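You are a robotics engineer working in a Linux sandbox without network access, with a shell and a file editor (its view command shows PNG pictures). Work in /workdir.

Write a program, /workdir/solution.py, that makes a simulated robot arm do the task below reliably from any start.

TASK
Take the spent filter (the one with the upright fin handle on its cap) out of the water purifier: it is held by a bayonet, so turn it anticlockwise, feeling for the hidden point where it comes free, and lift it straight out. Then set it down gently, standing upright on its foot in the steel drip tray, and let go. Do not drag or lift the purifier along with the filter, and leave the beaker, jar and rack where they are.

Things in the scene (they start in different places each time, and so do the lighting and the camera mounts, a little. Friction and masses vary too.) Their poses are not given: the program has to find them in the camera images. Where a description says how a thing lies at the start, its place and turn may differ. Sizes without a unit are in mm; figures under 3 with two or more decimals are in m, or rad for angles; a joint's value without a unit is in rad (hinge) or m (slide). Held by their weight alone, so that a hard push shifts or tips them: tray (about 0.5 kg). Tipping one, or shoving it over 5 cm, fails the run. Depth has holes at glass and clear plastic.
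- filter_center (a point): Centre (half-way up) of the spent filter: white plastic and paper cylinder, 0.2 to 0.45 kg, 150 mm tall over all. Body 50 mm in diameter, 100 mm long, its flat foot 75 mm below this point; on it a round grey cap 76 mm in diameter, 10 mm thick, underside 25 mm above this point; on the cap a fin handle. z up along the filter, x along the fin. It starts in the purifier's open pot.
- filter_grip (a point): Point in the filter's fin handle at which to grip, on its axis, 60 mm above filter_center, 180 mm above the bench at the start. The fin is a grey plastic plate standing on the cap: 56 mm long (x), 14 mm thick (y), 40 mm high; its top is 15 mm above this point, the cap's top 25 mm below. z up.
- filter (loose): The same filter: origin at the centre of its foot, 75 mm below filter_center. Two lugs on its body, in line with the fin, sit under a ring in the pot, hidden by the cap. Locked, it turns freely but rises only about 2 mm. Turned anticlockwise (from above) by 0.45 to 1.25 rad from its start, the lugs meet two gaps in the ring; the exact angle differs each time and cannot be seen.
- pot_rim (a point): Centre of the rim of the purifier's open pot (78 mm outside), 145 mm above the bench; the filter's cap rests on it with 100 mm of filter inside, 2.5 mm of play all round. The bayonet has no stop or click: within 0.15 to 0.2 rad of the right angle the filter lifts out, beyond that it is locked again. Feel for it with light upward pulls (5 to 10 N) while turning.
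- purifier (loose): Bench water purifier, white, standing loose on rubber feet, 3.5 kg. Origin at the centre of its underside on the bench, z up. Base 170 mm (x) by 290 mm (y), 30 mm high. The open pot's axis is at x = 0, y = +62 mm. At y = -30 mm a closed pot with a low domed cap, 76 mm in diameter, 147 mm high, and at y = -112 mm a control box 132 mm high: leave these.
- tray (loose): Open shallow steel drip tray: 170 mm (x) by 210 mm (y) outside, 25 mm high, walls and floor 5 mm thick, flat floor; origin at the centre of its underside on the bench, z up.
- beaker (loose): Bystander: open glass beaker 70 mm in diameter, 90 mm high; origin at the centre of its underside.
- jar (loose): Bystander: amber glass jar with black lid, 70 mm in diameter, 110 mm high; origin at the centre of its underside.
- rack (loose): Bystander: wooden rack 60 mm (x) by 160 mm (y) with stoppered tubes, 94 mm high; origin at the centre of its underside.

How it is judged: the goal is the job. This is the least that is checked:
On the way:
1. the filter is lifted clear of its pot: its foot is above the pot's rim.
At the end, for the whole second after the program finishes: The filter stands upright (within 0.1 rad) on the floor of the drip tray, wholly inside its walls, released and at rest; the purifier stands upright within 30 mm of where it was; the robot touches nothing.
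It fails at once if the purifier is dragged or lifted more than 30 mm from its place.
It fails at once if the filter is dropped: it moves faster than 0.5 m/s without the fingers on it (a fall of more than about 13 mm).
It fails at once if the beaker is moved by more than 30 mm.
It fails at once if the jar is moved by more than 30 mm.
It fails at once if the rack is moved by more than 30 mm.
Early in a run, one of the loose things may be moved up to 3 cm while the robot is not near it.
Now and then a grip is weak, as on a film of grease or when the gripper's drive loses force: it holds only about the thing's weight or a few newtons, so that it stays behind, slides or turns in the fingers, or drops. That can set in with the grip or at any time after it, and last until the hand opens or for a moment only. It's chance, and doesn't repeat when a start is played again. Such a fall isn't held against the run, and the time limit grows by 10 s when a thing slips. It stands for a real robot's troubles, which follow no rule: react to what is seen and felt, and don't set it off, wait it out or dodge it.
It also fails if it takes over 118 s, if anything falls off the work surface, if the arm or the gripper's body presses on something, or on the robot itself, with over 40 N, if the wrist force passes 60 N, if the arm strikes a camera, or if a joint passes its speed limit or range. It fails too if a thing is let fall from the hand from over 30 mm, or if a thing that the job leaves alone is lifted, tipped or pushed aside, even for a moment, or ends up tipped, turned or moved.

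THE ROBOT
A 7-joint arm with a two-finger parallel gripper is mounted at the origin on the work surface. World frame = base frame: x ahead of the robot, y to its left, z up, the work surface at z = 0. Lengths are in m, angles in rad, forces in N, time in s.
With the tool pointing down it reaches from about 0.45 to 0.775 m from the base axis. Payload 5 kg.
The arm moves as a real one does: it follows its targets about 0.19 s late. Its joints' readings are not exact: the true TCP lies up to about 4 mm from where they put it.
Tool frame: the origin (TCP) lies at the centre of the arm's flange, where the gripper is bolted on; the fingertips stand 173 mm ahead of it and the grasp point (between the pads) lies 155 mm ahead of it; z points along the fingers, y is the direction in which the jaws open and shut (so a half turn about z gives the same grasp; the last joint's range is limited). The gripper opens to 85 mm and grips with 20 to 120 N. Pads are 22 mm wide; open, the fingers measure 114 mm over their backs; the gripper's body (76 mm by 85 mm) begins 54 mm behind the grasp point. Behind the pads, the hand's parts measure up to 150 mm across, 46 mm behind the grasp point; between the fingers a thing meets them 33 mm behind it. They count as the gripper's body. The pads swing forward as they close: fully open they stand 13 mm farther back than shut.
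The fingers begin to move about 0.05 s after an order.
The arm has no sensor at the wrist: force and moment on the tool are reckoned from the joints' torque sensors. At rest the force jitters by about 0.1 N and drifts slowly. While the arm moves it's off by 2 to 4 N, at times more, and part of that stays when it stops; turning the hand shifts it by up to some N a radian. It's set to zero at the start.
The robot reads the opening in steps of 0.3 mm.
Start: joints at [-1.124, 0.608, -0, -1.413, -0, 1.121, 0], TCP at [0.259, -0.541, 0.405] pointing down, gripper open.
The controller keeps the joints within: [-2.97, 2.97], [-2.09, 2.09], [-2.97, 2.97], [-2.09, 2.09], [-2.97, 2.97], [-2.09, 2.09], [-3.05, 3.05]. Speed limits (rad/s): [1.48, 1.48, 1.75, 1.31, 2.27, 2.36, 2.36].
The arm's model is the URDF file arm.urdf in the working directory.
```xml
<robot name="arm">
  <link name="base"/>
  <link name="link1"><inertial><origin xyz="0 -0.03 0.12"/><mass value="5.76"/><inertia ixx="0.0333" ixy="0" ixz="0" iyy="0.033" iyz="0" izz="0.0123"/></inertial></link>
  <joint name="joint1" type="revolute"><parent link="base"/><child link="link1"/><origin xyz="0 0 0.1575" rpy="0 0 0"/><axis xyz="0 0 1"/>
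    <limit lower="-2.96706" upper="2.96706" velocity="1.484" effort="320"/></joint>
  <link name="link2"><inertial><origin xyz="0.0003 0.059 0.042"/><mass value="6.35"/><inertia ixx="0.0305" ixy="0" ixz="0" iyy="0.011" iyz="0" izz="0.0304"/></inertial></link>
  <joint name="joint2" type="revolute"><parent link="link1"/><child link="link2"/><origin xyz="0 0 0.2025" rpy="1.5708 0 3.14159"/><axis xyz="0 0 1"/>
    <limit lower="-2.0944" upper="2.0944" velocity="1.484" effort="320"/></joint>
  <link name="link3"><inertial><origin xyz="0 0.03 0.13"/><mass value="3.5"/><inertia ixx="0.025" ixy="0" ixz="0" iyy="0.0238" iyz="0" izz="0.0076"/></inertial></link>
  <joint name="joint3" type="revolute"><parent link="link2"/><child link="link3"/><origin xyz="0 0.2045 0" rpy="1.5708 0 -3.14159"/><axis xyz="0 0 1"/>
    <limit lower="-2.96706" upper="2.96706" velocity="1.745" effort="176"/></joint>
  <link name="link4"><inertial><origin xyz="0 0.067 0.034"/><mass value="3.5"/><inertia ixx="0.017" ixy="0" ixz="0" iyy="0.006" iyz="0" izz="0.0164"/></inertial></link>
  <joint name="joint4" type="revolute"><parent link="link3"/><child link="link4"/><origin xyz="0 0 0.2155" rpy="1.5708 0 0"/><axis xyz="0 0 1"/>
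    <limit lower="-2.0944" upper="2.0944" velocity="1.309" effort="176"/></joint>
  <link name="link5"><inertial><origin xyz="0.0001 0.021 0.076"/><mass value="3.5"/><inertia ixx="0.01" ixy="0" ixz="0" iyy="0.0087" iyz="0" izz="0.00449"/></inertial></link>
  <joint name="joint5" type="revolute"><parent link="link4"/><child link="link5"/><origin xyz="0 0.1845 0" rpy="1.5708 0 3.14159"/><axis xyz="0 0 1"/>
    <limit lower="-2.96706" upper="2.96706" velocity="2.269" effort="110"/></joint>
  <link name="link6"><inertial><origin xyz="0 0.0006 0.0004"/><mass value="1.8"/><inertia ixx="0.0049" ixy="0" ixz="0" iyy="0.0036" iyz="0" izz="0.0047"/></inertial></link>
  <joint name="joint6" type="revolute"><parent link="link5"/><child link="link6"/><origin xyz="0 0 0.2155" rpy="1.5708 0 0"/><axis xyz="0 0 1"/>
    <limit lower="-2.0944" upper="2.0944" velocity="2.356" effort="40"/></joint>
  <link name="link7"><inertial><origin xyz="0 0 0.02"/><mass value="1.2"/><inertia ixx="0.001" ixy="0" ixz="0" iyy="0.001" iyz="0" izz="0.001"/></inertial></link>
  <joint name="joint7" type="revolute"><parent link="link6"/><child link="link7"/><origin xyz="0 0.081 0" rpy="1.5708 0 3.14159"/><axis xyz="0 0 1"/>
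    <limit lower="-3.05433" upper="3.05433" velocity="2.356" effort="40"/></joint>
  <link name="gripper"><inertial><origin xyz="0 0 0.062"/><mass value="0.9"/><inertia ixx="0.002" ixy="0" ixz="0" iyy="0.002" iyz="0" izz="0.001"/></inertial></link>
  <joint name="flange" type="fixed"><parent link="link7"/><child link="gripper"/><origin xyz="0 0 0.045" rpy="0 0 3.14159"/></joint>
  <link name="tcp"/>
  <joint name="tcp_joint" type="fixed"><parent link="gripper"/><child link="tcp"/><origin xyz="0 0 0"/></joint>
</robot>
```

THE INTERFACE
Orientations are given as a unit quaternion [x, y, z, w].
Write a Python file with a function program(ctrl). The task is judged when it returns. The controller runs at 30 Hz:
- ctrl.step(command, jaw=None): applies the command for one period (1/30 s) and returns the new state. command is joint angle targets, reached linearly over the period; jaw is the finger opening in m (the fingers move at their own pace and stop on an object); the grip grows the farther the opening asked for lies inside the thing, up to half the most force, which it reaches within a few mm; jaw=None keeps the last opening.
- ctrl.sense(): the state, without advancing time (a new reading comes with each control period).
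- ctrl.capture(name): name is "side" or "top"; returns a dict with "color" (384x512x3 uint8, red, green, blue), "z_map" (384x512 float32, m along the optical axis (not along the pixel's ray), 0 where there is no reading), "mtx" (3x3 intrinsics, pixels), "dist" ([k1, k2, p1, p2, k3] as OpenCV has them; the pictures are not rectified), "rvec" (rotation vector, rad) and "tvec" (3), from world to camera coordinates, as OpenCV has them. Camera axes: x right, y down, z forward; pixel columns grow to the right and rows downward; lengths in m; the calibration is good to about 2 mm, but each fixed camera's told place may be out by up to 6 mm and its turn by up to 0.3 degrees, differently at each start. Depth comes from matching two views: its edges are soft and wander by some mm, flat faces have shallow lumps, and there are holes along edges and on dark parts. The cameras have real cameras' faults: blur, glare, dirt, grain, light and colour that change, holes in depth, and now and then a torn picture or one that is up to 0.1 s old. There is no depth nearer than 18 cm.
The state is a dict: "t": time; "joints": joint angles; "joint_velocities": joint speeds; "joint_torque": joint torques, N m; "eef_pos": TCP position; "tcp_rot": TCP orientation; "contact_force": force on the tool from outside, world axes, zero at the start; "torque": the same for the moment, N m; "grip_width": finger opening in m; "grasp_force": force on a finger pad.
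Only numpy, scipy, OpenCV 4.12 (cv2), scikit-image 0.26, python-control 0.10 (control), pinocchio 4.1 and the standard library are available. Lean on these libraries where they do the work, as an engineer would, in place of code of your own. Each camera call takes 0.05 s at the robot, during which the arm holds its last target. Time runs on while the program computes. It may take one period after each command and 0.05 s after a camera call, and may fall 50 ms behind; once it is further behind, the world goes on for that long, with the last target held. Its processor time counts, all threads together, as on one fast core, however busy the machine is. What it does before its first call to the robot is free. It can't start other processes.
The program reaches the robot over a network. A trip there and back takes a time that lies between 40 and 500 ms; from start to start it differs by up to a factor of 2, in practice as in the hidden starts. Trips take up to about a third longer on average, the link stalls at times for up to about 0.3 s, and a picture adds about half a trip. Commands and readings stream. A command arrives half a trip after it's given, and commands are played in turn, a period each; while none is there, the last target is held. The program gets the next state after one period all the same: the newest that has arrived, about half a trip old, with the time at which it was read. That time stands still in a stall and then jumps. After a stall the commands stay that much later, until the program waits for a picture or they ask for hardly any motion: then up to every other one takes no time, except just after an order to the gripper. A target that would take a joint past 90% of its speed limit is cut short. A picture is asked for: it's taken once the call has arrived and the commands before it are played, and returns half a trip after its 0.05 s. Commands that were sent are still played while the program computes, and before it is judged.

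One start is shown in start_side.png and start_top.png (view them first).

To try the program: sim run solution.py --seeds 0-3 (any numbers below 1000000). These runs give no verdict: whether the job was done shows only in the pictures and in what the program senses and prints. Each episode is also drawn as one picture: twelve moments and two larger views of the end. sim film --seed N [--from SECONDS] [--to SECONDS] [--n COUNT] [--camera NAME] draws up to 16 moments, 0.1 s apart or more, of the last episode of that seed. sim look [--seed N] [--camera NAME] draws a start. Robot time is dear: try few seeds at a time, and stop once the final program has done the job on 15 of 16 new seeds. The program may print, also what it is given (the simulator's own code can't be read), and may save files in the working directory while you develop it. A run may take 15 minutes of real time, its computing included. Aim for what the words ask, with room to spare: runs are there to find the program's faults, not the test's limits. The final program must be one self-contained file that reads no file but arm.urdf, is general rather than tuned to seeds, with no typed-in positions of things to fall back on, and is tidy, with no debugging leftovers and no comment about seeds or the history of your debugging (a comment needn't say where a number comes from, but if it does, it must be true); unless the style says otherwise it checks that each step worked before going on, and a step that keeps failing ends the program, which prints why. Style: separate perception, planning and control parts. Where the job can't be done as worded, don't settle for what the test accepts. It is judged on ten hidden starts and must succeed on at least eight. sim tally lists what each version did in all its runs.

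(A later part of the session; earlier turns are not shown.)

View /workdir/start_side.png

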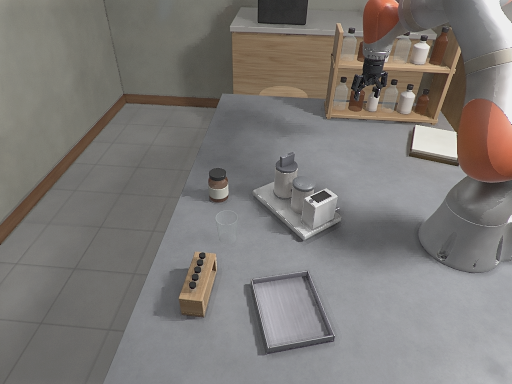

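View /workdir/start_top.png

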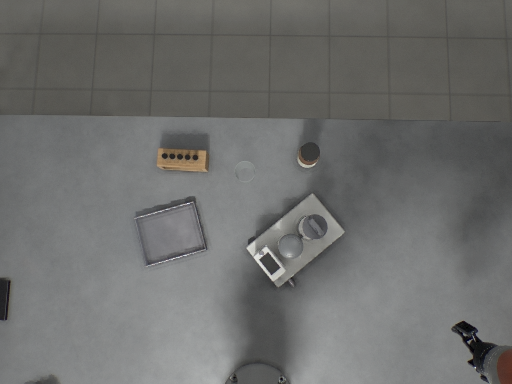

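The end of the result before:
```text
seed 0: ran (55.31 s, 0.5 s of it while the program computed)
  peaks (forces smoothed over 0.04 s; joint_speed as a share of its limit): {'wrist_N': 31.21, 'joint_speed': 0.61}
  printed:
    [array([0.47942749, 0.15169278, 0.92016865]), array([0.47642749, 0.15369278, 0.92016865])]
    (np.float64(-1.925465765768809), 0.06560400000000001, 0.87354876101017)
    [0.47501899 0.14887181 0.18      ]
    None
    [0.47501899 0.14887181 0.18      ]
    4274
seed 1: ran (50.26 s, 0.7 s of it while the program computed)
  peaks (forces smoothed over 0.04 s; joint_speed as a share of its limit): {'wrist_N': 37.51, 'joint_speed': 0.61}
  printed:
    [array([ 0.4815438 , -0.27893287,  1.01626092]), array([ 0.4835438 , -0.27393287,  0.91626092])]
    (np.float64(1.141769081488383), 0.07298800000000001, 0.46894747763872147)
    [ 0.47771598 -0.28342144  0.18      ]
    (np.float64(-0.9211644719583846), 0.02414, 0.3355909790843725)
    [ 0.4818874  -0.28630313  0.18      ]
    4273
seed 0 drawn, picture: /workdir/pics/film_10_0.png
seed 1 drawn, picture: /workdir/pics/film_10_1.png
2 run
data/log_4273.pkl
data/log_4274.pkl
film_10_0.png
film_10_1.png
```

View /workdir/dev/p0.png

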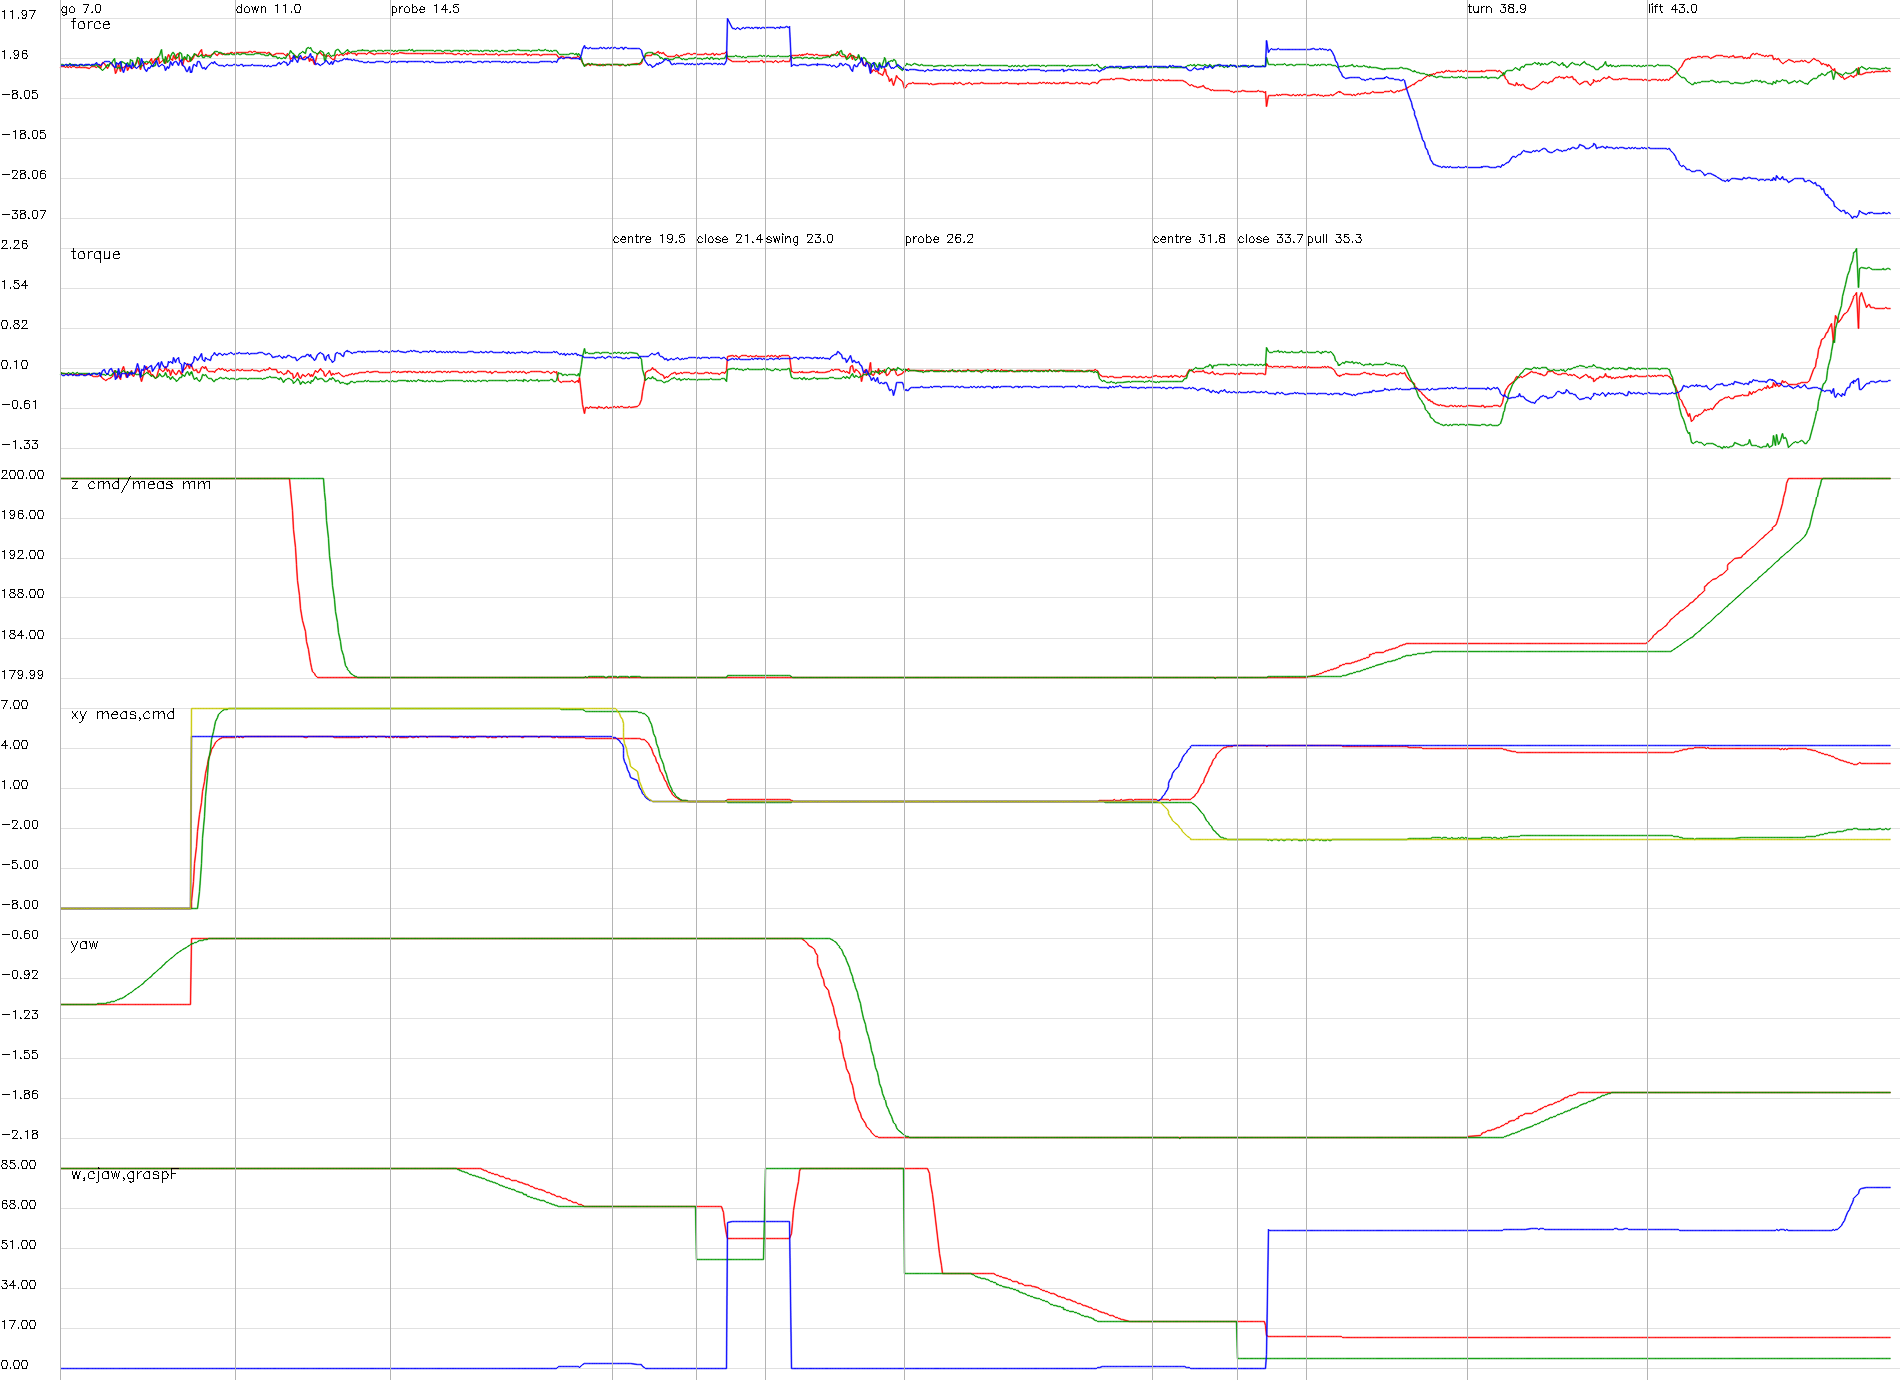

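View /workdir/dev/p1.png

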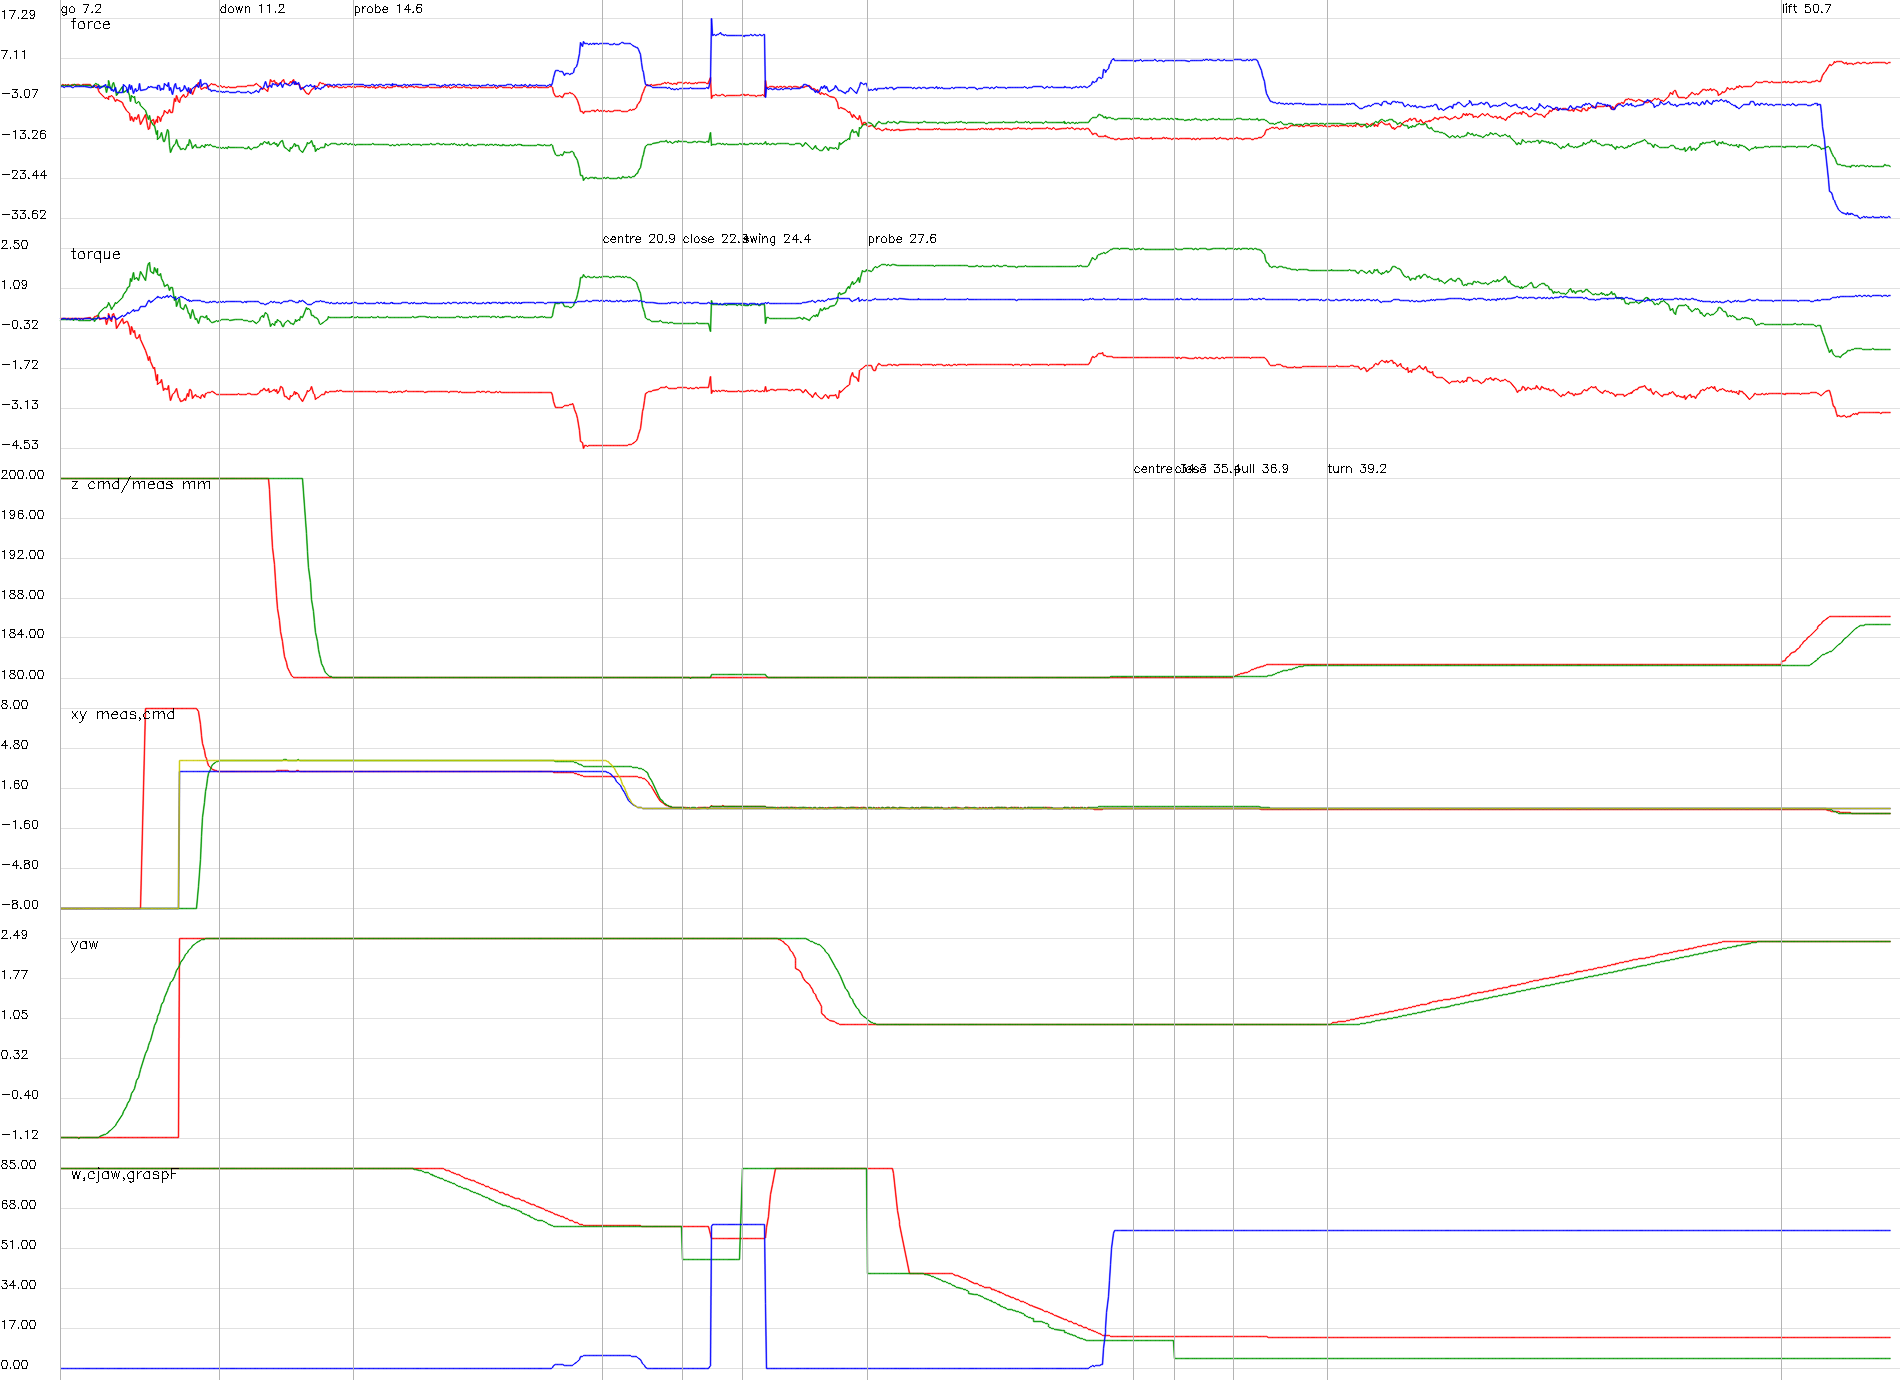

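```bash
cd /workdir; cat > solution.py <<'E'
"""Take the spent filter out of the water purifier and stand it in the drip tray.

The cameras find the filter and the tray; the fingers then feel for the fin's exact
centre, the hand turns it under a light pull until the pull goes slack, lifts it out and
lowers it until the tray takes its weight.

Parts: perception (pictures to poses), planning (poses to joint paths), control (motion
and force skills) and the job that strings them together. Units: m, rad, N, s.
"""
from collections import deque
from typing import NamedTuple

import cv2
import numpy as np
import pinocchio as pin
from scipy import ndimage, optimize
from scipy.spatial import cKDTree
from scipy.spatial.transform import Rotation

# The filter, with heights from its foot.
BODY_RADIUS, BODY_LENGTH = 0.025, 0.100
CAP_RADIUS, CAP_TOP = 0.038, 0.110
FIN_LENGTH, FIN_THICKNESS, FIN_GRIP, FIN_TOP = 0.056, 0.014, 0.135, 0.150
# The purifier and the tray, with heights from the bench.
POT_RIM, SEATED_FOOT = 0.145, 0.045
TRAY_SIZE, TRAY_HEIGHT, TRAY_WALL = np.array([0.170, 0.210]), 0.025, 0.005
# The robot.
PERIOD = 1 / 30
GRASP_AHEAD = 0.155
JAW_OPEN = 0.085

UP = np.array([0.0, 0.0, 1.0])


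class Failure(Exception):
    """The job cannot go on."""


class Retry(Exception):
    """A step did not work; the job goes on from a fresh look at the scene."""


def turn_about_z(angle):
    return Rotation.from_euler("z", angle).as_matrix()


def azimuth(point):
    return np.arctan2(point[1], point[0])


def wrap(angle, period=2 * np.pi):
    return (angle + period / 2) % period - period / 2


def grid(*axes):
    """All combinations of the values on the axes, one to a row."""
    return np.stack(np.meshgrid(*axes, indexing="ij"), -1).reshape(-1, len(axes))


# --------------------------------------------------------------------------- perception

MAP_ORIGIN, MAP_SHAPE, MAP_CELL = np.array([0.10, -0.70]), (215, 350), 0.004
MIN_EDGE_SCORE = 0.2
MIN_RIM_SCORE = 0.0014


class Upright(NamedTuple):
    """A filter standing upright: the centre of its foot and the direction of its fin."""
    foot: np.ndarray
    yaw: float


class Tray(NamedTuple):
    centre: np.ndarray
    yaw: float

    def clearance(self, point):
        """Distance from a point to the nearest wall, negative outside."""
        local = (point[:2] - self.centre) @ turn_about_z(self.yaw)[:2, :2]
        return (TRAY_SIZE / 2 - TRAY_WALL - abs(local)).min()


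class View:
    """One picture, with its camera's pose levelled on the bench."""

    def __init__(self, frame):
        self.mtx, self.dist = np.array(frame["mtx"], float), np.array(frame["dist"], float)
        self.rot = Rotation.from_rotvec(np.array(frame["rvec"], float).ravel()).as_matrix().T
        self.eye = -self.rot @ np.ravel(frame["tvec"])
        brightness = np.log(frame["color"].mean(2) + 10).astype(np.float32)
        self.gradient = [cv2.Sobel(brightness, cv2.CV_32F, *d) / 8 for d in ((1, 0), (0, 1))]

        rows, cols = np.nonzero(frame["z_map"] > 0)
        local = self._rays(rows, cols) * frame["z_map"][rows, cols, None]
        self._level(self._over_bench(local[::7] @ self.rot.T + self.eye))
        self.points = self._over_bench(local @ self.rot.T + self.eye)

    def _rays(self, rows, cols):
        pixels = np.c_[cols, rows].astype(float)[:, None]
        return np.c_[cv2.undistortPoints(pixels, self.mtx, self.dist)[:, 0], np.ones(len(rows))]

    @staticmethod
    def _over_bench(points):
        cell = (points[:, :2] - MAP_ORIGIN) / MAP_CELL
        inside = np.all((cell >= 0) & (cell < np.array(MAP_SHAPE) - 1), axis=1)
        return points[inside & (points[:, 2] > -0.03)]

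    def _level(self, points):
        points = points[points[:, 2] < 0.02]
        if len(points) < 500:
            raise Retry("the bench is not in the picture")
        design = np.c_[points[:, :2] - self.eye[:2], np.ones(len(points))]
        keep = np.ones(len(points), bool)
        for tolerance in (0.010, 0.007, 0.007, 0.007):
            plane = np.linalg.lstsq(design[keep], points[keep, 2], rcond=None)[0]
            keep = abs(design @ plane - points[:, 2]) < tolerance
        self.rot = Rotation.from_rotvec([-plane[1], plane[0], 0]).as_matrix() @ self.rot
        self.eye = self.eye - plane[2] * UP

    def project(self, points):
        local = (np.atleast_2d(points) - self.eye) @ self.rot
        return cv2.projectPoints(local, np.zeros(3), np.zeros(3), self.mtx, self.dist)[0][:, 0]

    def edge_scores(self, points, tangents, shifts):
        """How well the picture's edges follow a 3-D outline, for each shift of the outline."""
        pixels = self.project(points)
        along = self.project(points + 1e-3 * tangents) - pixels
        along /= np.linalg.norm(along, axis=1, keepdims=True)
        per_metre = np.stack([self.project(points + 1e-3 * e) - pixels for e in np.eye(3)]) / 1e-3
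        at = (pixels + np.tensordot(shifts, per_metre, 1)).astype(np.float32)
        gx, gy = (cv2.remap(g, at, None, cv2.INTER_CUBIC) for g in self.gradient)
        contrast = abs(gx * along[:, 1] - gy * along[:, 0])
        clutter = abs(gx * along[:, 0] + gy * along[:, 1])
        return np.sqrt(np.maximum(contrast - 0.5 * clutter, 0)).mean(axis=1)


def circle_outline(radius, height, eye=None):
    """Points and tangents of a circle about z; with an eye, only the arc that faces it."""
    angle = np.linspace(0, 2 * np.pi, 40, endpoint=False)
    if eye is not None:
        angle = angle[np.cos(angle - azimuth(eye)) * np.hypot(*eye[:2]) > 0.25 * np.linalg.norm(eye)]
    cos, sin = np.cos(angle), np.sin(angle)
    return np.c_[radius * cos, radius * sin, height + 0 * angle], np.c_[-sin, cos, 0 * angle]


def line_outline(start, end, count):
    span = np.subtract(end, start)
    share = (np.arange(count)[:, None] + 0.5) / count
    return start + share * span, np.tile(span / np.linalg.norm(span), (count, 1))


def head_outline(eye):
    """The edges of the cap and the fin seen from an eye, all in the filter's frame."""
    low = np.array([-FIN_LENGTH / 2, -FIN_THICKNESS / 2, CAP_TOP])
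    high = np.array([FIN_LENGTH / 2, FIN_THICKNESS / 2, FIN_TOP])
    parts = [circle_outline(CAP_RADIUS, CAP_TOP), circle_outline(CAP_RADIUS, BODY_LENGTH, eye)]
    from_above = np.hypot(*eye[:2]) < 0.5 * eye[2]
    for axis, count in enumerate((12, 3) if from_above else (12, 3, 6)):
        for corner in grid(*zip(low, high)):
            if corner[axis] == low[axis]:
                parts.append(line_outline(corner, np.where(np.arange(3) == axis, high, corner), count))
    points, tangents = map(np.vstack, zip(*parts))
    crossings = np.array([low + 1e-4 - points, high - 1e-4 - points]) / (eye - points)
    enter, leave = crossings.min(axis=0).max(axis=1), crossings.max(axis=0).min(axis=1)
    visible = (enter > leave) | (leave < 0)
    return points[visible], tangents[visible]


def hanging_outline(eye):
    """The edges of a filter that stay in sight from the side while the fingers hold its fin."""
    parts = [circle_outline(CAP_RADIUS, CAP_TOP, eye), circle_outline(CAP_RADIUS, BODY_LENGTH, eye),
             circle_outline(BODY_RADIUS, 0, eye)]
    flank = turn_about_z(azimuth(eye))[:, 1] * BODY_RADIUS
    parts += [line_outline(side * flank, side * flank + 0.06 * UP, 8) for side in (-1, 1)]
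    return tuple(map(np.vstack, zip(*parts)))


def match_upright(view, guess, reach=0.016, yaw_reach=0.4):
    """Fit the outline of the cap and fin near a guess; None if it is not there."""
    across = np.arange(-reach, reach + 1e-6, 0.001)
    shifts = grid(across, across, [0.0])
    best_score, best = MIN_EDGE_SCORE, None
    for yaw in guess.yaw + np.arange(-yaw_reach, yaw_reach + 1e-6, 0.05):
        rot = turn_about_z(yaw)
        points, tangents = head_outline((view.eye - guess.foot) @ rot)
        scores = view.edge_scores(points @ rot.T + guess.foot, tangents @ rot.T, shifts)
        if scores.max() > best_score:
            best_score, best = scores.max(), Upright(guess.foot + shifts[scores.argmax()], yaw)
    return best


def measure_sag(view, foot):
    """How far a held filter hangs below the place expected for its foot; None if unseen."""
    points, tangents = hanging_outline(view.eye - foot)
    sideways = turn_about_z(azimuth(view.eye - foot))[:, 1]
    options = grid(np.arange(-0.008, 0.0081, 0.001), np.arange(-0.008, 0.036, 0.001))
    scores = view.edge_scores(points + foot, tangents, options @ [sideways, -UP])
    return options[scores.argmax(), 1] if scores.max() > MIN_EDGE_SCORE else None


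def spot_fin(points, foot_height):
    """Rough pose of an upright filter from the depth points on its fin; None if there is none."""
    rise = points[:, 2] - foot_height
    fin = points[(rise > CAP_TOP + 0.015) & (rise < FIN_TOP + 0.012), :2]
    above = points[(rise > FIN_TOP + 0.020) & (rise < FIN_TOP + 0.045), :2]
    if len(fin) and len(above):
        fin = fin[cKDTree(above).query(fin)[0] > 0.03]
    if len(fin) < 15:
        return None
    densest = fin[cKDTree(fin).query_ball_point(fin, 0.03, return_length=True).argmax()]
    fin = fin[np.linalg.norm(fin - densest, axis=1) < FIN_LENGTH]
    if len(fin) < 15:
        return None
    direction = np.linalg.eigh(np.cov(fin.T))[1][:, 1]
    return Upright(np.r_[fin.mean(axis=0), foot_height], azimuth(direction))


def find_tray(views):
    """Match the tray's rim to the low ridges in a height map; None if nothing fits."""
    points = np.vstack([view.points for view in views])
    points = points[points[:, 2] < FIN_TOP + SEATED_FOOT]
    cells = np.ravel_multi_index(np.round((points[:, :2] - MAP_ORIGIN) / MAP_CELL).astype(int).T, MAP_SHAPE)
    count, total = (
        ndimage.gaussian_filter(np.bincount(cells, weights, np.prod(MAP_SHAPE)).reshape(MAP_SHAPE), 0.8)
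        for weights in (np.ones(len(points)), np.clip(points[:, 2], -0.01, 0.04)))
    height = total / np.maximum(count, 1e-3)
    tall = ndimage.binary_dilation(height > TRAY_HEIGHT, iterations=2)
    ridge = np.clip(height - ndimage.gaussian_filter(height * ~tall, 3.5), -0.004, 0.004)
    ridge = np.where(tall, -0.002, ridge * (count > 0.05)).astype(np.float32)

    span = np.arange(-36, 37) * MAP_CELL
    best_score, best = MIN_RIM_SCORE, None
    for yaw in np.arange(0, np.pi, np.pi / 36):
        local = grid(span, span) @ turn_about_z(yaw)[:2, :2]
        off_rim = (abs(local) - (TRAY_SIZE - TRAY_WALL) / 2).max(axis=1)
        kernel = np.exp(-0.5 * (off_rim / 0.004) ** 2).reshape(len(span), -1).astype(np.float32)
        scores = cv2.filter2D(ridge, -1, kernel / kernel.sum(), borderType=cv2.BORDER_CONSTANT)
        if scores.max() > best_score:
            cell = np.unravel_index(scores.argmax(), MAP_SHAPE)
            best_score, best = scores.max(), Tray(MAP_ORIGIN + MAP_CELL * np.array(cell), yaw)
    return best


# ----------------------------------------------------------------------------- planning

class Pose(NamedTuple):
    """The grasp point and the hand's attitude. The jaws are always level: the hand points
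    down, is pitched about the jaws' axis and is then turned by yaw about the vertical."""
    point: np.ndarray
    yaw: float
    pitch: float = 0.0

    @property
    def rot(self):
        return Rotation.from_euler("ZYX", [self.yaw, self.pitch, np.pi]).as_matrix()

    def shifted(self, shift):
        return self._replace(point=self.point + shift)

    def at_height(self, height):
        return self._replace(point=np.r_[self.point[:2], height])

    def turned(self, angle):
        return self._replace(yaw=self.yaw + angle)

    def towards(self, other, share):
        """A pose on the way to another, on an arc about the robot's base."""
        ends = np.array([[np.hypot(*p.point[:2]), azimuth(p.point), p.point[2], p.yaw, p.pitch]
                         for p in (self, other)])
        radius, angle, height, yaw, pitch = ends[0] + share * (ends[1] - ends[0])
        return Pose(np.array([radius * np.cos(angle), radius * np.sin(angle), height]), yaw, pitch)


class Planner:
    """Kinematics and timed joint paths."""

    ELBOW_SWIVEL = 2
    JOINT_MARGIN = 0.03
    SPEED_SHARE = 0.7

    def __init__(self):
        self.model = pin.buildModelFromUrdf("arm.urdf")
        self.data = self.model.createData()
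        self.tcp = self.model.getFrameId("tcp")

    def forward(self, joints):
        """The pose of a hand that points about down."""
        pin.framesForwardKinematics(self.model, self.data, np.asarray(joints))
        tcp = self.data.oMf[self.tcp]
        point = tcp.translation + GRASP_AHEAD * tcp.rotation[:, 2]
        return Pose(point, azimuth(point) + wrap(azimuth(tcp.rotation[:, 0]) - azimuth(point)))

    def inverse(self, pose, joints):
        """Joint angles for a pose, near the given ones and with the elbow kept up."""
        joints, rot = joints.copy(), pose.rot
        flange = pose.point - GRASP_AHEAD * rot[:, 2]
        for _ in range(25):
            pin.framesForwardKinematics(self.model, self.data, joints)
            tcp = self.data.oMf[self.tcp]
            error = np.r_[flange - tcp.translation, pin.log3(rot @ tcp.rotation.T)]
            if np.linalg.norm(error) < 1e-6:
                if np.all(abs(joints) < self.model.upperPositionLimit - self.JOINT_MARGIN):
                    return joints
                break
            jacobian = pin.computeFrameJacobian(self.model, self.data, joints, self.tcp,
                                                pin.LOCAL_WORLD_ALIGNED)
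            jacobian[:, self.ELBOW_SWIVEL] = 0
            joints += jacobian.T @ np.linalg.solve(jacobian @ jacobian.T + 1e-6 * np.eye(6), error)
        raise Failure(f"the hand cannot reach {np.round(pose.point, 3)}")

    def sweep(self, joints, start, goal, shares):
        path = []
        for share in shares:
            joints = self.inverse(start.towards(goal, share), joints)
            path.append(joints)
        return np.array(path)

    def path(self, joints, start, goal, duration):
        """Minimum-jerk joint targets, one a period, slowed if a joint would be too fast."""
        while True:
            time = np.linspace(0, 1, int(duration / PERIOD) + 2)
            path = self.sweep(joints, start, goal, time ** 3 * (10 - 15 * time + 6 * time ** 2))
            speed = (abs(np.diff(path, axis=0)) / PERIOD / self.model.velocityLimit).max()
            if speed <= self.SPEED_SHARE:
                return path[1:]
            duration *= 1.05 * speed / self.SPEED_SHARE
            if duration > 15:
                raise Failure("the path leads through a singularity")


def fin_grasp(upright):
    """The grasp on the fin that leaves the last joint room for a quarter turn anticlockwise."""
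    middle = azimuth(upright.foot) - np.pi / 4
    return Pose(upright.foot + FIN_GRIP * UP, middle + wrap(upright.yaw - middle, np.pi))


# ------------------------------------------------------------------------------ control

class Arm:
    """Streams targets to the robot and keeps its latest readings."""

    LOOP_DELAY = 0.9  # from an order until its effect has been read back

    def __init__(self, ctrl, planner):
        self.ctrl, self.planner = ctrl, planner
        self.state = ctrl.sense()
        self.readings = deque([self.state], maxlen=60)
        self.joints = np.array(self.state["joints"], float)
        self.pose = planner.forward(self.joints)
        self.jaw = JAW_OPEN

    def step(self):
        self.state = self.ctrl.step(self.joints, self.jaw)
        if self.state["t"] > self.readings[-1]["t"]:
            self.readings.append(self.state)

    def track(self, pose):
        """Make a nearby pose the target for one period."""
        self.joints, self.pose = self.planner.inverse(pose, self.joints), pose
        self.step()

    def move(self, goal, duration):
        for self.joints in self.planner.path(self.joints, self.pose, goal, duration):
            self.step()
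        self.pose = goal

    def move_jaw(self, opening, speed):
        steps = int(abs(opening - self.jaw) / speed / PERIOD) + 1
        for self.jaw in np.linspace(self.jaw, opening, steps + 1)[1:]:
            self.step()

    def settle(self):
        """Hold until all orders have been played and the arm is at rest."""
        start = self.state["t"]
        while self.state["t"] < start + self.LOOP_DELAY or not self._at_rest():
            if self.state["t"] > start + 4:
                raise Failure("the arm does not come to rest at its target")
            self.step()

    def _at_rest(self):
        recent = np.array([reading["joints"] for reading in list(self.readings)[-4:]])
        return np.ptp(recent, axis=0).max() < 2e-4 and abs(recent[-1] - self.joints).max() < 0.02

    def force(self, count=3):
        """Mean of the last few force readings."""
        return np.mean([reading["contact_force"] for reading in list(self.readings)[-count:]], axis=0)

    def measured(self):
        return self.planner.forward(self.state["joints"])

    def look(self, camera):
        return View(self.ctrl.capture(camera))


class Hand:
    """Skills that work by touch."""

    PROBE_SPEED = 0.007     # of the jaws' opening
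    FIRM_GRIP = 25.0
    PULL = 7.0              # on the bayonet, over and above the filter's weight
    STIFFNESS = 16e3        # of arm and grip against the purifier
    TURN_SPEED = 0.18
    GAP_HALF_WIDTH = 0.15

    def __init__(self, arm):
        self.arm = arm

    def is_empty(self):
        return self.arm.state["grip_width"] < FIN_THICKNESS / 2

    def is_firm(self):
        return not self.is_empty() and max(
            reading["grasp_force"] for reading in list(self.arm.readings)[-3:]) > self.FIRM_GRIP

    def centre_on(self, size):
        """Close slowly until a finger touches a thing of known size, then centre on it."""
        arm = self.arm
        arm.settle()
        if arm.state["grasp_force"] > 0.2:
            raise Retry("a finger touched something on the way to the fin")
        axis, tare = arm.pose.rot[:, 1], arm.force()
        while arm.state["grasp_force"] < 0.2:
            if arm.state["grip_width"] < size - 0.004:
                raise Retry("the fingers did not find the fin")
            arm.jaw = max(arm.jaw - self.PROBE_SPEED * PERIOD, 0.0)
            arm.step()
        offset = max(arm.state["grip_width"] - size, 0.0) / 2
        touched = arm.state["t"]
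        while arm.state["t"] < touched + 0.2:
            arm.step()
        side = np.sign((arm.force(4) - tare) @ axis)
        arm.move(arm.pose.shifted(side * offset * axis), 0.5)

    def grip(self, size):
        """Close on a thing; True if it is then held firmly at the expected width."""
        self.arm.move_jaw(size - 0.010, 0.03)
        self.arm.settle()
        return self.is_firm() and abs(self.arm.state["grip_width"] - size) < 0.004

    def release(self, opening):
        self.arm.move_jaw(self.arm.state["grip_width"] + 0.004, 0.03)
        self.arm.move_jaw(opening, 0.10)

    def creep(self, height, speed, stop):
        """Go straight up or down at a steady speed; True if stop() ended it early."""
        arm = self.arm
        while abs(left := height - arm.pose.point[2]) > 1e-6:
            if stop():
                return True
            arm.track(arm.pose.shifted(np.clip(left, -speed * PERIOD, speed * PERIOD) * UP))
        return False

    def turn_until_slack(self, tare, last_yaw):
        """Turn under a steady pull; True if the pull went slack before last_yaw, and the
        hand then stands one half gap beyond the place where it did."""
        arm = self.arm
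        direction = np.sign(last_yaw - arm.pose.yaw)
        start_time, start_height = arm.state["t"], arm.pose.point[2]
        pulls = deque(maxlen=45)
        while direction * (last_yaw - arm.measured().yaw) > 0.01:
            pull = tare - arm.force(4)[2]
            pulls.append(pull)
            turning = arm.state["t"] > start_time + arm.LOOP_DELAY
            slack = pull < max(0.35 * self.PULL, min(np.median(pulls), self.PULL) - 3.5)
            if turning and (slack or arm.pose.point[2] > start_height + 0.001):
                arm.move(arm.pose._replace(yaw=arm.measured().yaw + direction * self.GAP_HALF_WIDTH), 0.3)
                return True
            rise = (self.PULL - pull) / self.STIFFNESS * PERIOD / (2 * arm.LOOP_DELAY)
            turn = min(self.TURN_SPEED * PERIOD, abs(last_yaw - arm.pose.yaw)) if turning else 0.0
            arm.track(arm.pose.shifted(rise * UP).turned(direction * turn))
        return False

    def set_down(self, height, margin):
        """Lower a held thing that should land with the hand at height, give or take margin."""
        arm = self.arm
        if arm.pose.point[2] > height + margin:
            drop = arm.pose.point[2] - height - margin
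            arm.move(arm.pose.at_height(height + margin), 0.7 + drop / 0.08)
        arm.settle()
        tare = arm.force()[2]
        landed = self.creep(height - margin - 0.003, 0.001,
                            lambda: arm.force()[2] - tare > 3.0 or self.is_empty())
        if landed:
            arm.move(arm.pose.at_height(arm.measured().point[2]), 0.2)
        arm.settle()
        return landed


# ------------------------------------------------------------------------------ the job

class Job:
    ATTEMPTS = 4
    HOVER = 0.30                                    # heights of the grasp point
    CARRY = POT_RIM + FIN_GRIP + 0.040
    SEARCH_TURN = (0.15, 1.45)                      # from the fin's first direction

    def __init__(self, ctrl):
        self.arm = Arm(ctrl, Planner())
        self.hand = Hand(self.arm)
        self.parked = self.arm.pose.at_height(self.CARRY)
        self.tray = None
        self.side_offset = np.zeros(3)  # side camera's idea of a place, less the arm's
        self.locked_yaw = None

    def say(self, text):
        print(f"{self.arm.state['t']:6.1f} s  {text}")

    def run(self):
        for _ in range(self.ATTEMPTS):
            try:
                self.attempt()
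                self.say("done: the filter stands in the tray")
                return
            except Retry as trouble:
                self.say(f"{trouble}; looking again")
                self.park()
        raise Failure(f"no success in {self.ATTEMPTS} attempts")

    def attempt(self):
        top, side = self.arm.look("top"), self.arm.look("side")
        guess = spot_fin(top.points, SEATED_FOOT)
        if guess is None:
            raise Retry("the filter was not found")
        self.reach_for_fin(guess, top, side)
        self.update_tray()
        seat = self.extract()
        self.place(seat.point[2] - SEATED_FOOT + TRAY_WALL)

    def park(self):
        arm = self.arm
        arm.jaw = max(arm.jaw, 0.05)
        arm.move(arm.pose.at_height(self.CARRY), 1.5)
        arm.move(self.parked, 2.0)
        arm.jaw = JAW_OPEN

    def update_tray(self):
        self.tray = find_tray([self.arm.look("top"), self.arm.look("side")]) or self.tray
        if self.tray is None:
            raise Retry("the tray was not found")
        self.say(f"tray at {np.round(self.tray.centre, 3)}")

    def reach_for_fin(self, guess, top, side):
        """Bring the open fingers round the fin, centred on the filter's axis."""
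        arm = self.arm
        from_top = match_upright(top, guess)
        from_side = from_top and match_upright(side, from_top, yaw_reach=0.2)
        if from_side is None:
            raise Retry("the cameras do not agree on the filter")
        seen = Upright((from_top.foot + from_side.foot) / 2, (2 * from_top.yaw + from_side.yaw) / 3)
        self.say(f"filter at {np.round(seen.foot, 4)}, fin at {seen.yaw:.2f} rad")
        grasp = fin_grasp(seen)
        arm.move(grasp.turned(np.pi / 2).at_height(self.HOVER), 2.5)

        again = match_upright(arm.look("side"), from_side, reach=0.036, yaw_reach=0.2)
        if again is None or np.linalg.norm(again.foot - from_side.foot) > 0.004:
            raise Retry("the filter has moved")
        arm.move(grasp.turned(np.pi / 2), 1.6)

        self.hand.centre_on(FIN_LENGTH)
        arm.move_jaw(FIN_LENGTH, 0.02)
        arm.move(arm.pose, 0.2)
        arm.move_jaw(JAW_OPEN, 0.10)
        arm.move(arm.pose.turned(-np.pi / 2), 1.5)
        arm.move_jaw(FIN_THICKNESS + 0.028, 0.10)
        self.hand.centre_on(FIN_THICKNESS)
        self.side_offset = np.r_[again.foot[:2] - arm.pose.point[:2], 0.0]
        self.say(f"fin felt {np.round(1e3 * (arm.pose.point - grasp.point)[:2], 1)} mm from there")

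    def sag(self):
        """How far the filter has slid down in the fingers, by the side camera."""
        foot = self.arm.pose.point - FIN_GRIP * UP + self.side_offset
        for _ in range(2):
            sag = measure_sag(self.arm.look("side"), foot)
            self.arm.step()
            if sag is not None or self.hand.is_empty():
                break
        self.say(f"sag {sag}")
        return sag

    def extract(self):
        """Unlock the filter and lift it clear; returns the hand's pose with the filter seated."""
        arm, hand = self.arm, self.hand
        if self.locked_yaw is None:
            self.locked_yaw = arm.pose.yaw
        seat = arm.pose
        for _ in range(self.ATTEMPTS):
            if hand.grip(FIN_THICKNESS) and self.unlock_and_lift():
                sag = self.sag()
                if hand.is_firm() and (sag is None or sag < 0.010):
                    self.say("the filter is clear of the pot")
                    return seat
            self.say("the grip did not hold")
            if hand.is_empty():
                raise Retry("the filter slid out of the fingers")
            if arm.pose.point[2] > seat.point[2] + 0.006:
                hand.set_down(seat.point[2] + (self.sag() or 0.0), 0.006)
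            hand.release(FIN_THICKNESS + 0.012)
            arm.move(arm.pose.at_height(seat.point[2]), 1.0)
        raise Failure("the fingers cannot keep hold of the fin")

    def unlock_and_lift(self):
        """Pull, and turn whenever the bayonet holds, up to carrying height; False on a slip."""
        arm, hand = self.arm, self.hand
        start = arm.pose
        turned = wrap(start.yaw - self.locked_yaw, np.pi)
        ends = [start.yaw - turned + turn for turn in self.SEARCH_TURN[::-1]]
        arm.move(start.shifted(0.001 * UP), 0.3)
        arm.settle()
        tare = arm.force()[2]

        def stop_at(pull):
            return lambda: tare - arm.force()[2] > pull or not hand.is_firm()

        slow_rise = 0.003
        for _ in range(8):
            base = arm.pose.point[2]
            if not hand.creep(base + slow_rise, 0.0005, stop_at(2.5)):
                if abs(arm.pose.yaw - self.locked_yaw) < self.SEARCH_TURN[0]:
                    return False  # it is still locked, so only the fingers can have risen
                stages = ((base + 0.006, 0.003), (start.point[2] + 0.036, 0.015), (self.CARRY, 0.04))
                if not any(hand.creep(height, speed, stop_at(7.0)) for height, speed in stages):
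                    return True
                if not hand.is_firm():
                    return False
                self.say("the filter caught on the way up")
                arm.move(arm.pose.at_height(arm.measured().point[2] - 0.002), 0.3)
                arm.settle()
                slow_rise = 0.003
                continue
            if not hand.is_firm():
                return False
            while not hand.turn_until_slack(tare, ends[0]):
                ends.pop(0)
                if not ends:
                    raise Failure("the bayonet does not come free at any angle")
            self.say(f"slack after a turn of {wrap(arm.pose.yaw - self.locked_yaw):.2f} rad")
            slow_rise = 0.001
        raise Failure("the filter keeps catching in its pot")

    def place(self, height):
        """Carry the filter to the tray, stand it there and check the result."""
        arm, hand = self.arm, self.hand
        spot = np.r_[self.tray.centre, height]
        goal = Pose(spot, arm.pose.yaw + azimuth(spot) - azimuth(arm.pose.point))
        arm.move(goal.at_height(self.CARRY), 2.2)
        arm.move(goal.shifted(0.040 * UP), 1.5)
        sag = self.sag()
        if hand.is_empty():
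            raise Retry("the filter was lost on the way")
        if sag is None:
            landed = hand.set_down(height + 0.014, 0.018)
        else:
            landed = hand.set_down(height + max(sag, 0.0), 0.005)
        if not landed:
            raise Failure("the tray's floor was not felt")
        self.say(f"set down {1e3 * (arm.pose.point[2] - height):.1f} mm from the expected height")
        hand.release(0.06)
        arm.move(goal.at_height(self.HOVER), 1.8)
        expected = Upright(np.r_[spot[:2], TRAY_WALL] + self.side_offset, goal.yaw)
        standing = match_upright(arm.look("side"), expected, yaw_reach=0.2)
        if standing is None or self.tray.clearance(standing.foot) < CAP_RADIUS:
            raise Retry("the filter is not standing where it was put")
        arm.settle()


def program(ctrl):
    job = Job(ctrl)
    try:
        job.run()
    except Failure as reason:
        job.say(f"stopped: {reason}")
E
cat > dev/wrap.py <<'E'

import pickle as _pk, os as _os, sys as _sys
class _Rec:
    def __init__(s,c): s.c=c; s.log=[]; s.caps=[]; s.job=None
    def sense(s): return s.c.sense()
    def capture(s,n):
        f=s.c.capture(n); a=s.job.arm; s.caps.append(dict(f,name=n,t=a.state['t'],pose=tuple(a.pose),q=a.joints.copy(),off=s.job.side_offset.copy())); return f
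    def step(s,q,jaw=None):
        st=s.c.step(q,jaw); fr=_sys._getframe(2); 
        while fr.f_code.co_name in('step','track','<genexpr>'): fr=fr.f_back
        s.log.append(dict(st,cq=q.copy(),cjaw=jaw,tag=fr.f_code.co_name)); return st
def program(ctrl):
    r=_Rec(ctrl); job=r.job=Job(r)
    try: job.run()
    except Failure as e: job.say(f"stopped: {e}")
    finally:
        P=job.arm.planner
        for l in r.log:
            a,b=P.forward(l['cq']),P.forward(l['joints']); l.update(cp=a.point,cyaw=a.yaw,p=b.point,yaw=b.yaw)
        n='/workdir/data/%d'%_os.getpid(); _pk.dump(r.log,open(n+'.log','wb')); _pk.dump(r.caps,open(n+'.cap','wb')); print(n)
E
cat > dev/run.sh <<'E'
cd /workdir; cat solution.py $2 dev/wrap.py > dev/w.py; sim run dev/w.py --seeds $1
E
sh dev/run.sh 0-2
```

```text
seed 0: ran (63.16 s, 1.22 s of it while the program computed)
  peaks (forces smoothed over 0.04 s; joint_speed as a share of its limit): {'wrist_N': 15.9, 'joint_speed': 0.66}
  printed:
       0.0 s  filter at [0.4776 0.1521 0.045 ], fin at 0.92 rad
      21.9 s  fin felt [-3.5 -2.6] mm from there
      21.9 s  tray at [ 0.58  -0.252]
      33.5 s  slack after a turn of 0.33 rad
      34.9 s  slack after a turn of 0.48 rad
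      44.0 s  sag 0.006
      44.0 s  the filter is clear of the pot
      48.7 s  sag -0.005
      57.5 s  set down 0.3 mm from the expected height
      61.2 s  done: the filter stands in the tray
    /workdir/data/5799
seed 1: ran (65.11 s, 1.1 s of it while the program computed)
  peaks (forces smoothed over 0.04 s; joint_speed as a share of its limit): {'wrist_N': 13.59, 'joint_speed': 0.66}
  printed:
       0.0 s  filter at [ 0.4824 -0.2778  0.045 ], fin at 0.96 rad
      19.4 s  fin felt [-0.5 -8.5] mm from there
      19.4 s  tray at [0.632 0.264]
      22.8 s  the grip did not hold
      37.4 s  slack after a turn of 0.98 rad
      46.3 s  sag 0.005000000000000001
      46.3 s  the filter is clear of the pot
      50.9 s  sag -0.008
      59.6 s  set down 0.3 mm from the expected height
      63.3 s  done: the filter stands in the tray
    /workdir/data/5801
seed 2: ran (62.65 s, 1.12 s of it while the program computed)
  peaks (forces smoothed over 0.04 s; joint_speed as a share of its limit): {'wrist_N': 13.94, 'joint_speed': 0.67}
  printed:
       0.0 s  filter at [0.4067 0.3298 0.045 ], fin at 1.05 rad
      20.9 s  fin felt [-4.8 -5.7] mm from there
      20.9 s  tray at [ 0.656 -0.156]
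      35.1 s  slack after a turn of 0.85 rad
      44.2 s  sag 0.005000000000000001
      44.2 s  the filter is clear of the pot
      48.8 s  sag -0.001
      57.2 s  set down 0.3 mm from the expected height
      60.9 s  done: the filter stands in the tray
    /workdir/data/5804
seed 0 drawn, picture: /workdir/pics/film_13_0.png
seed 1 drawn, picture: /workdir/pics/film_13_1.png
seed 2 drawn, picture: /workdir/pics/film_13_2.png
3 run
```

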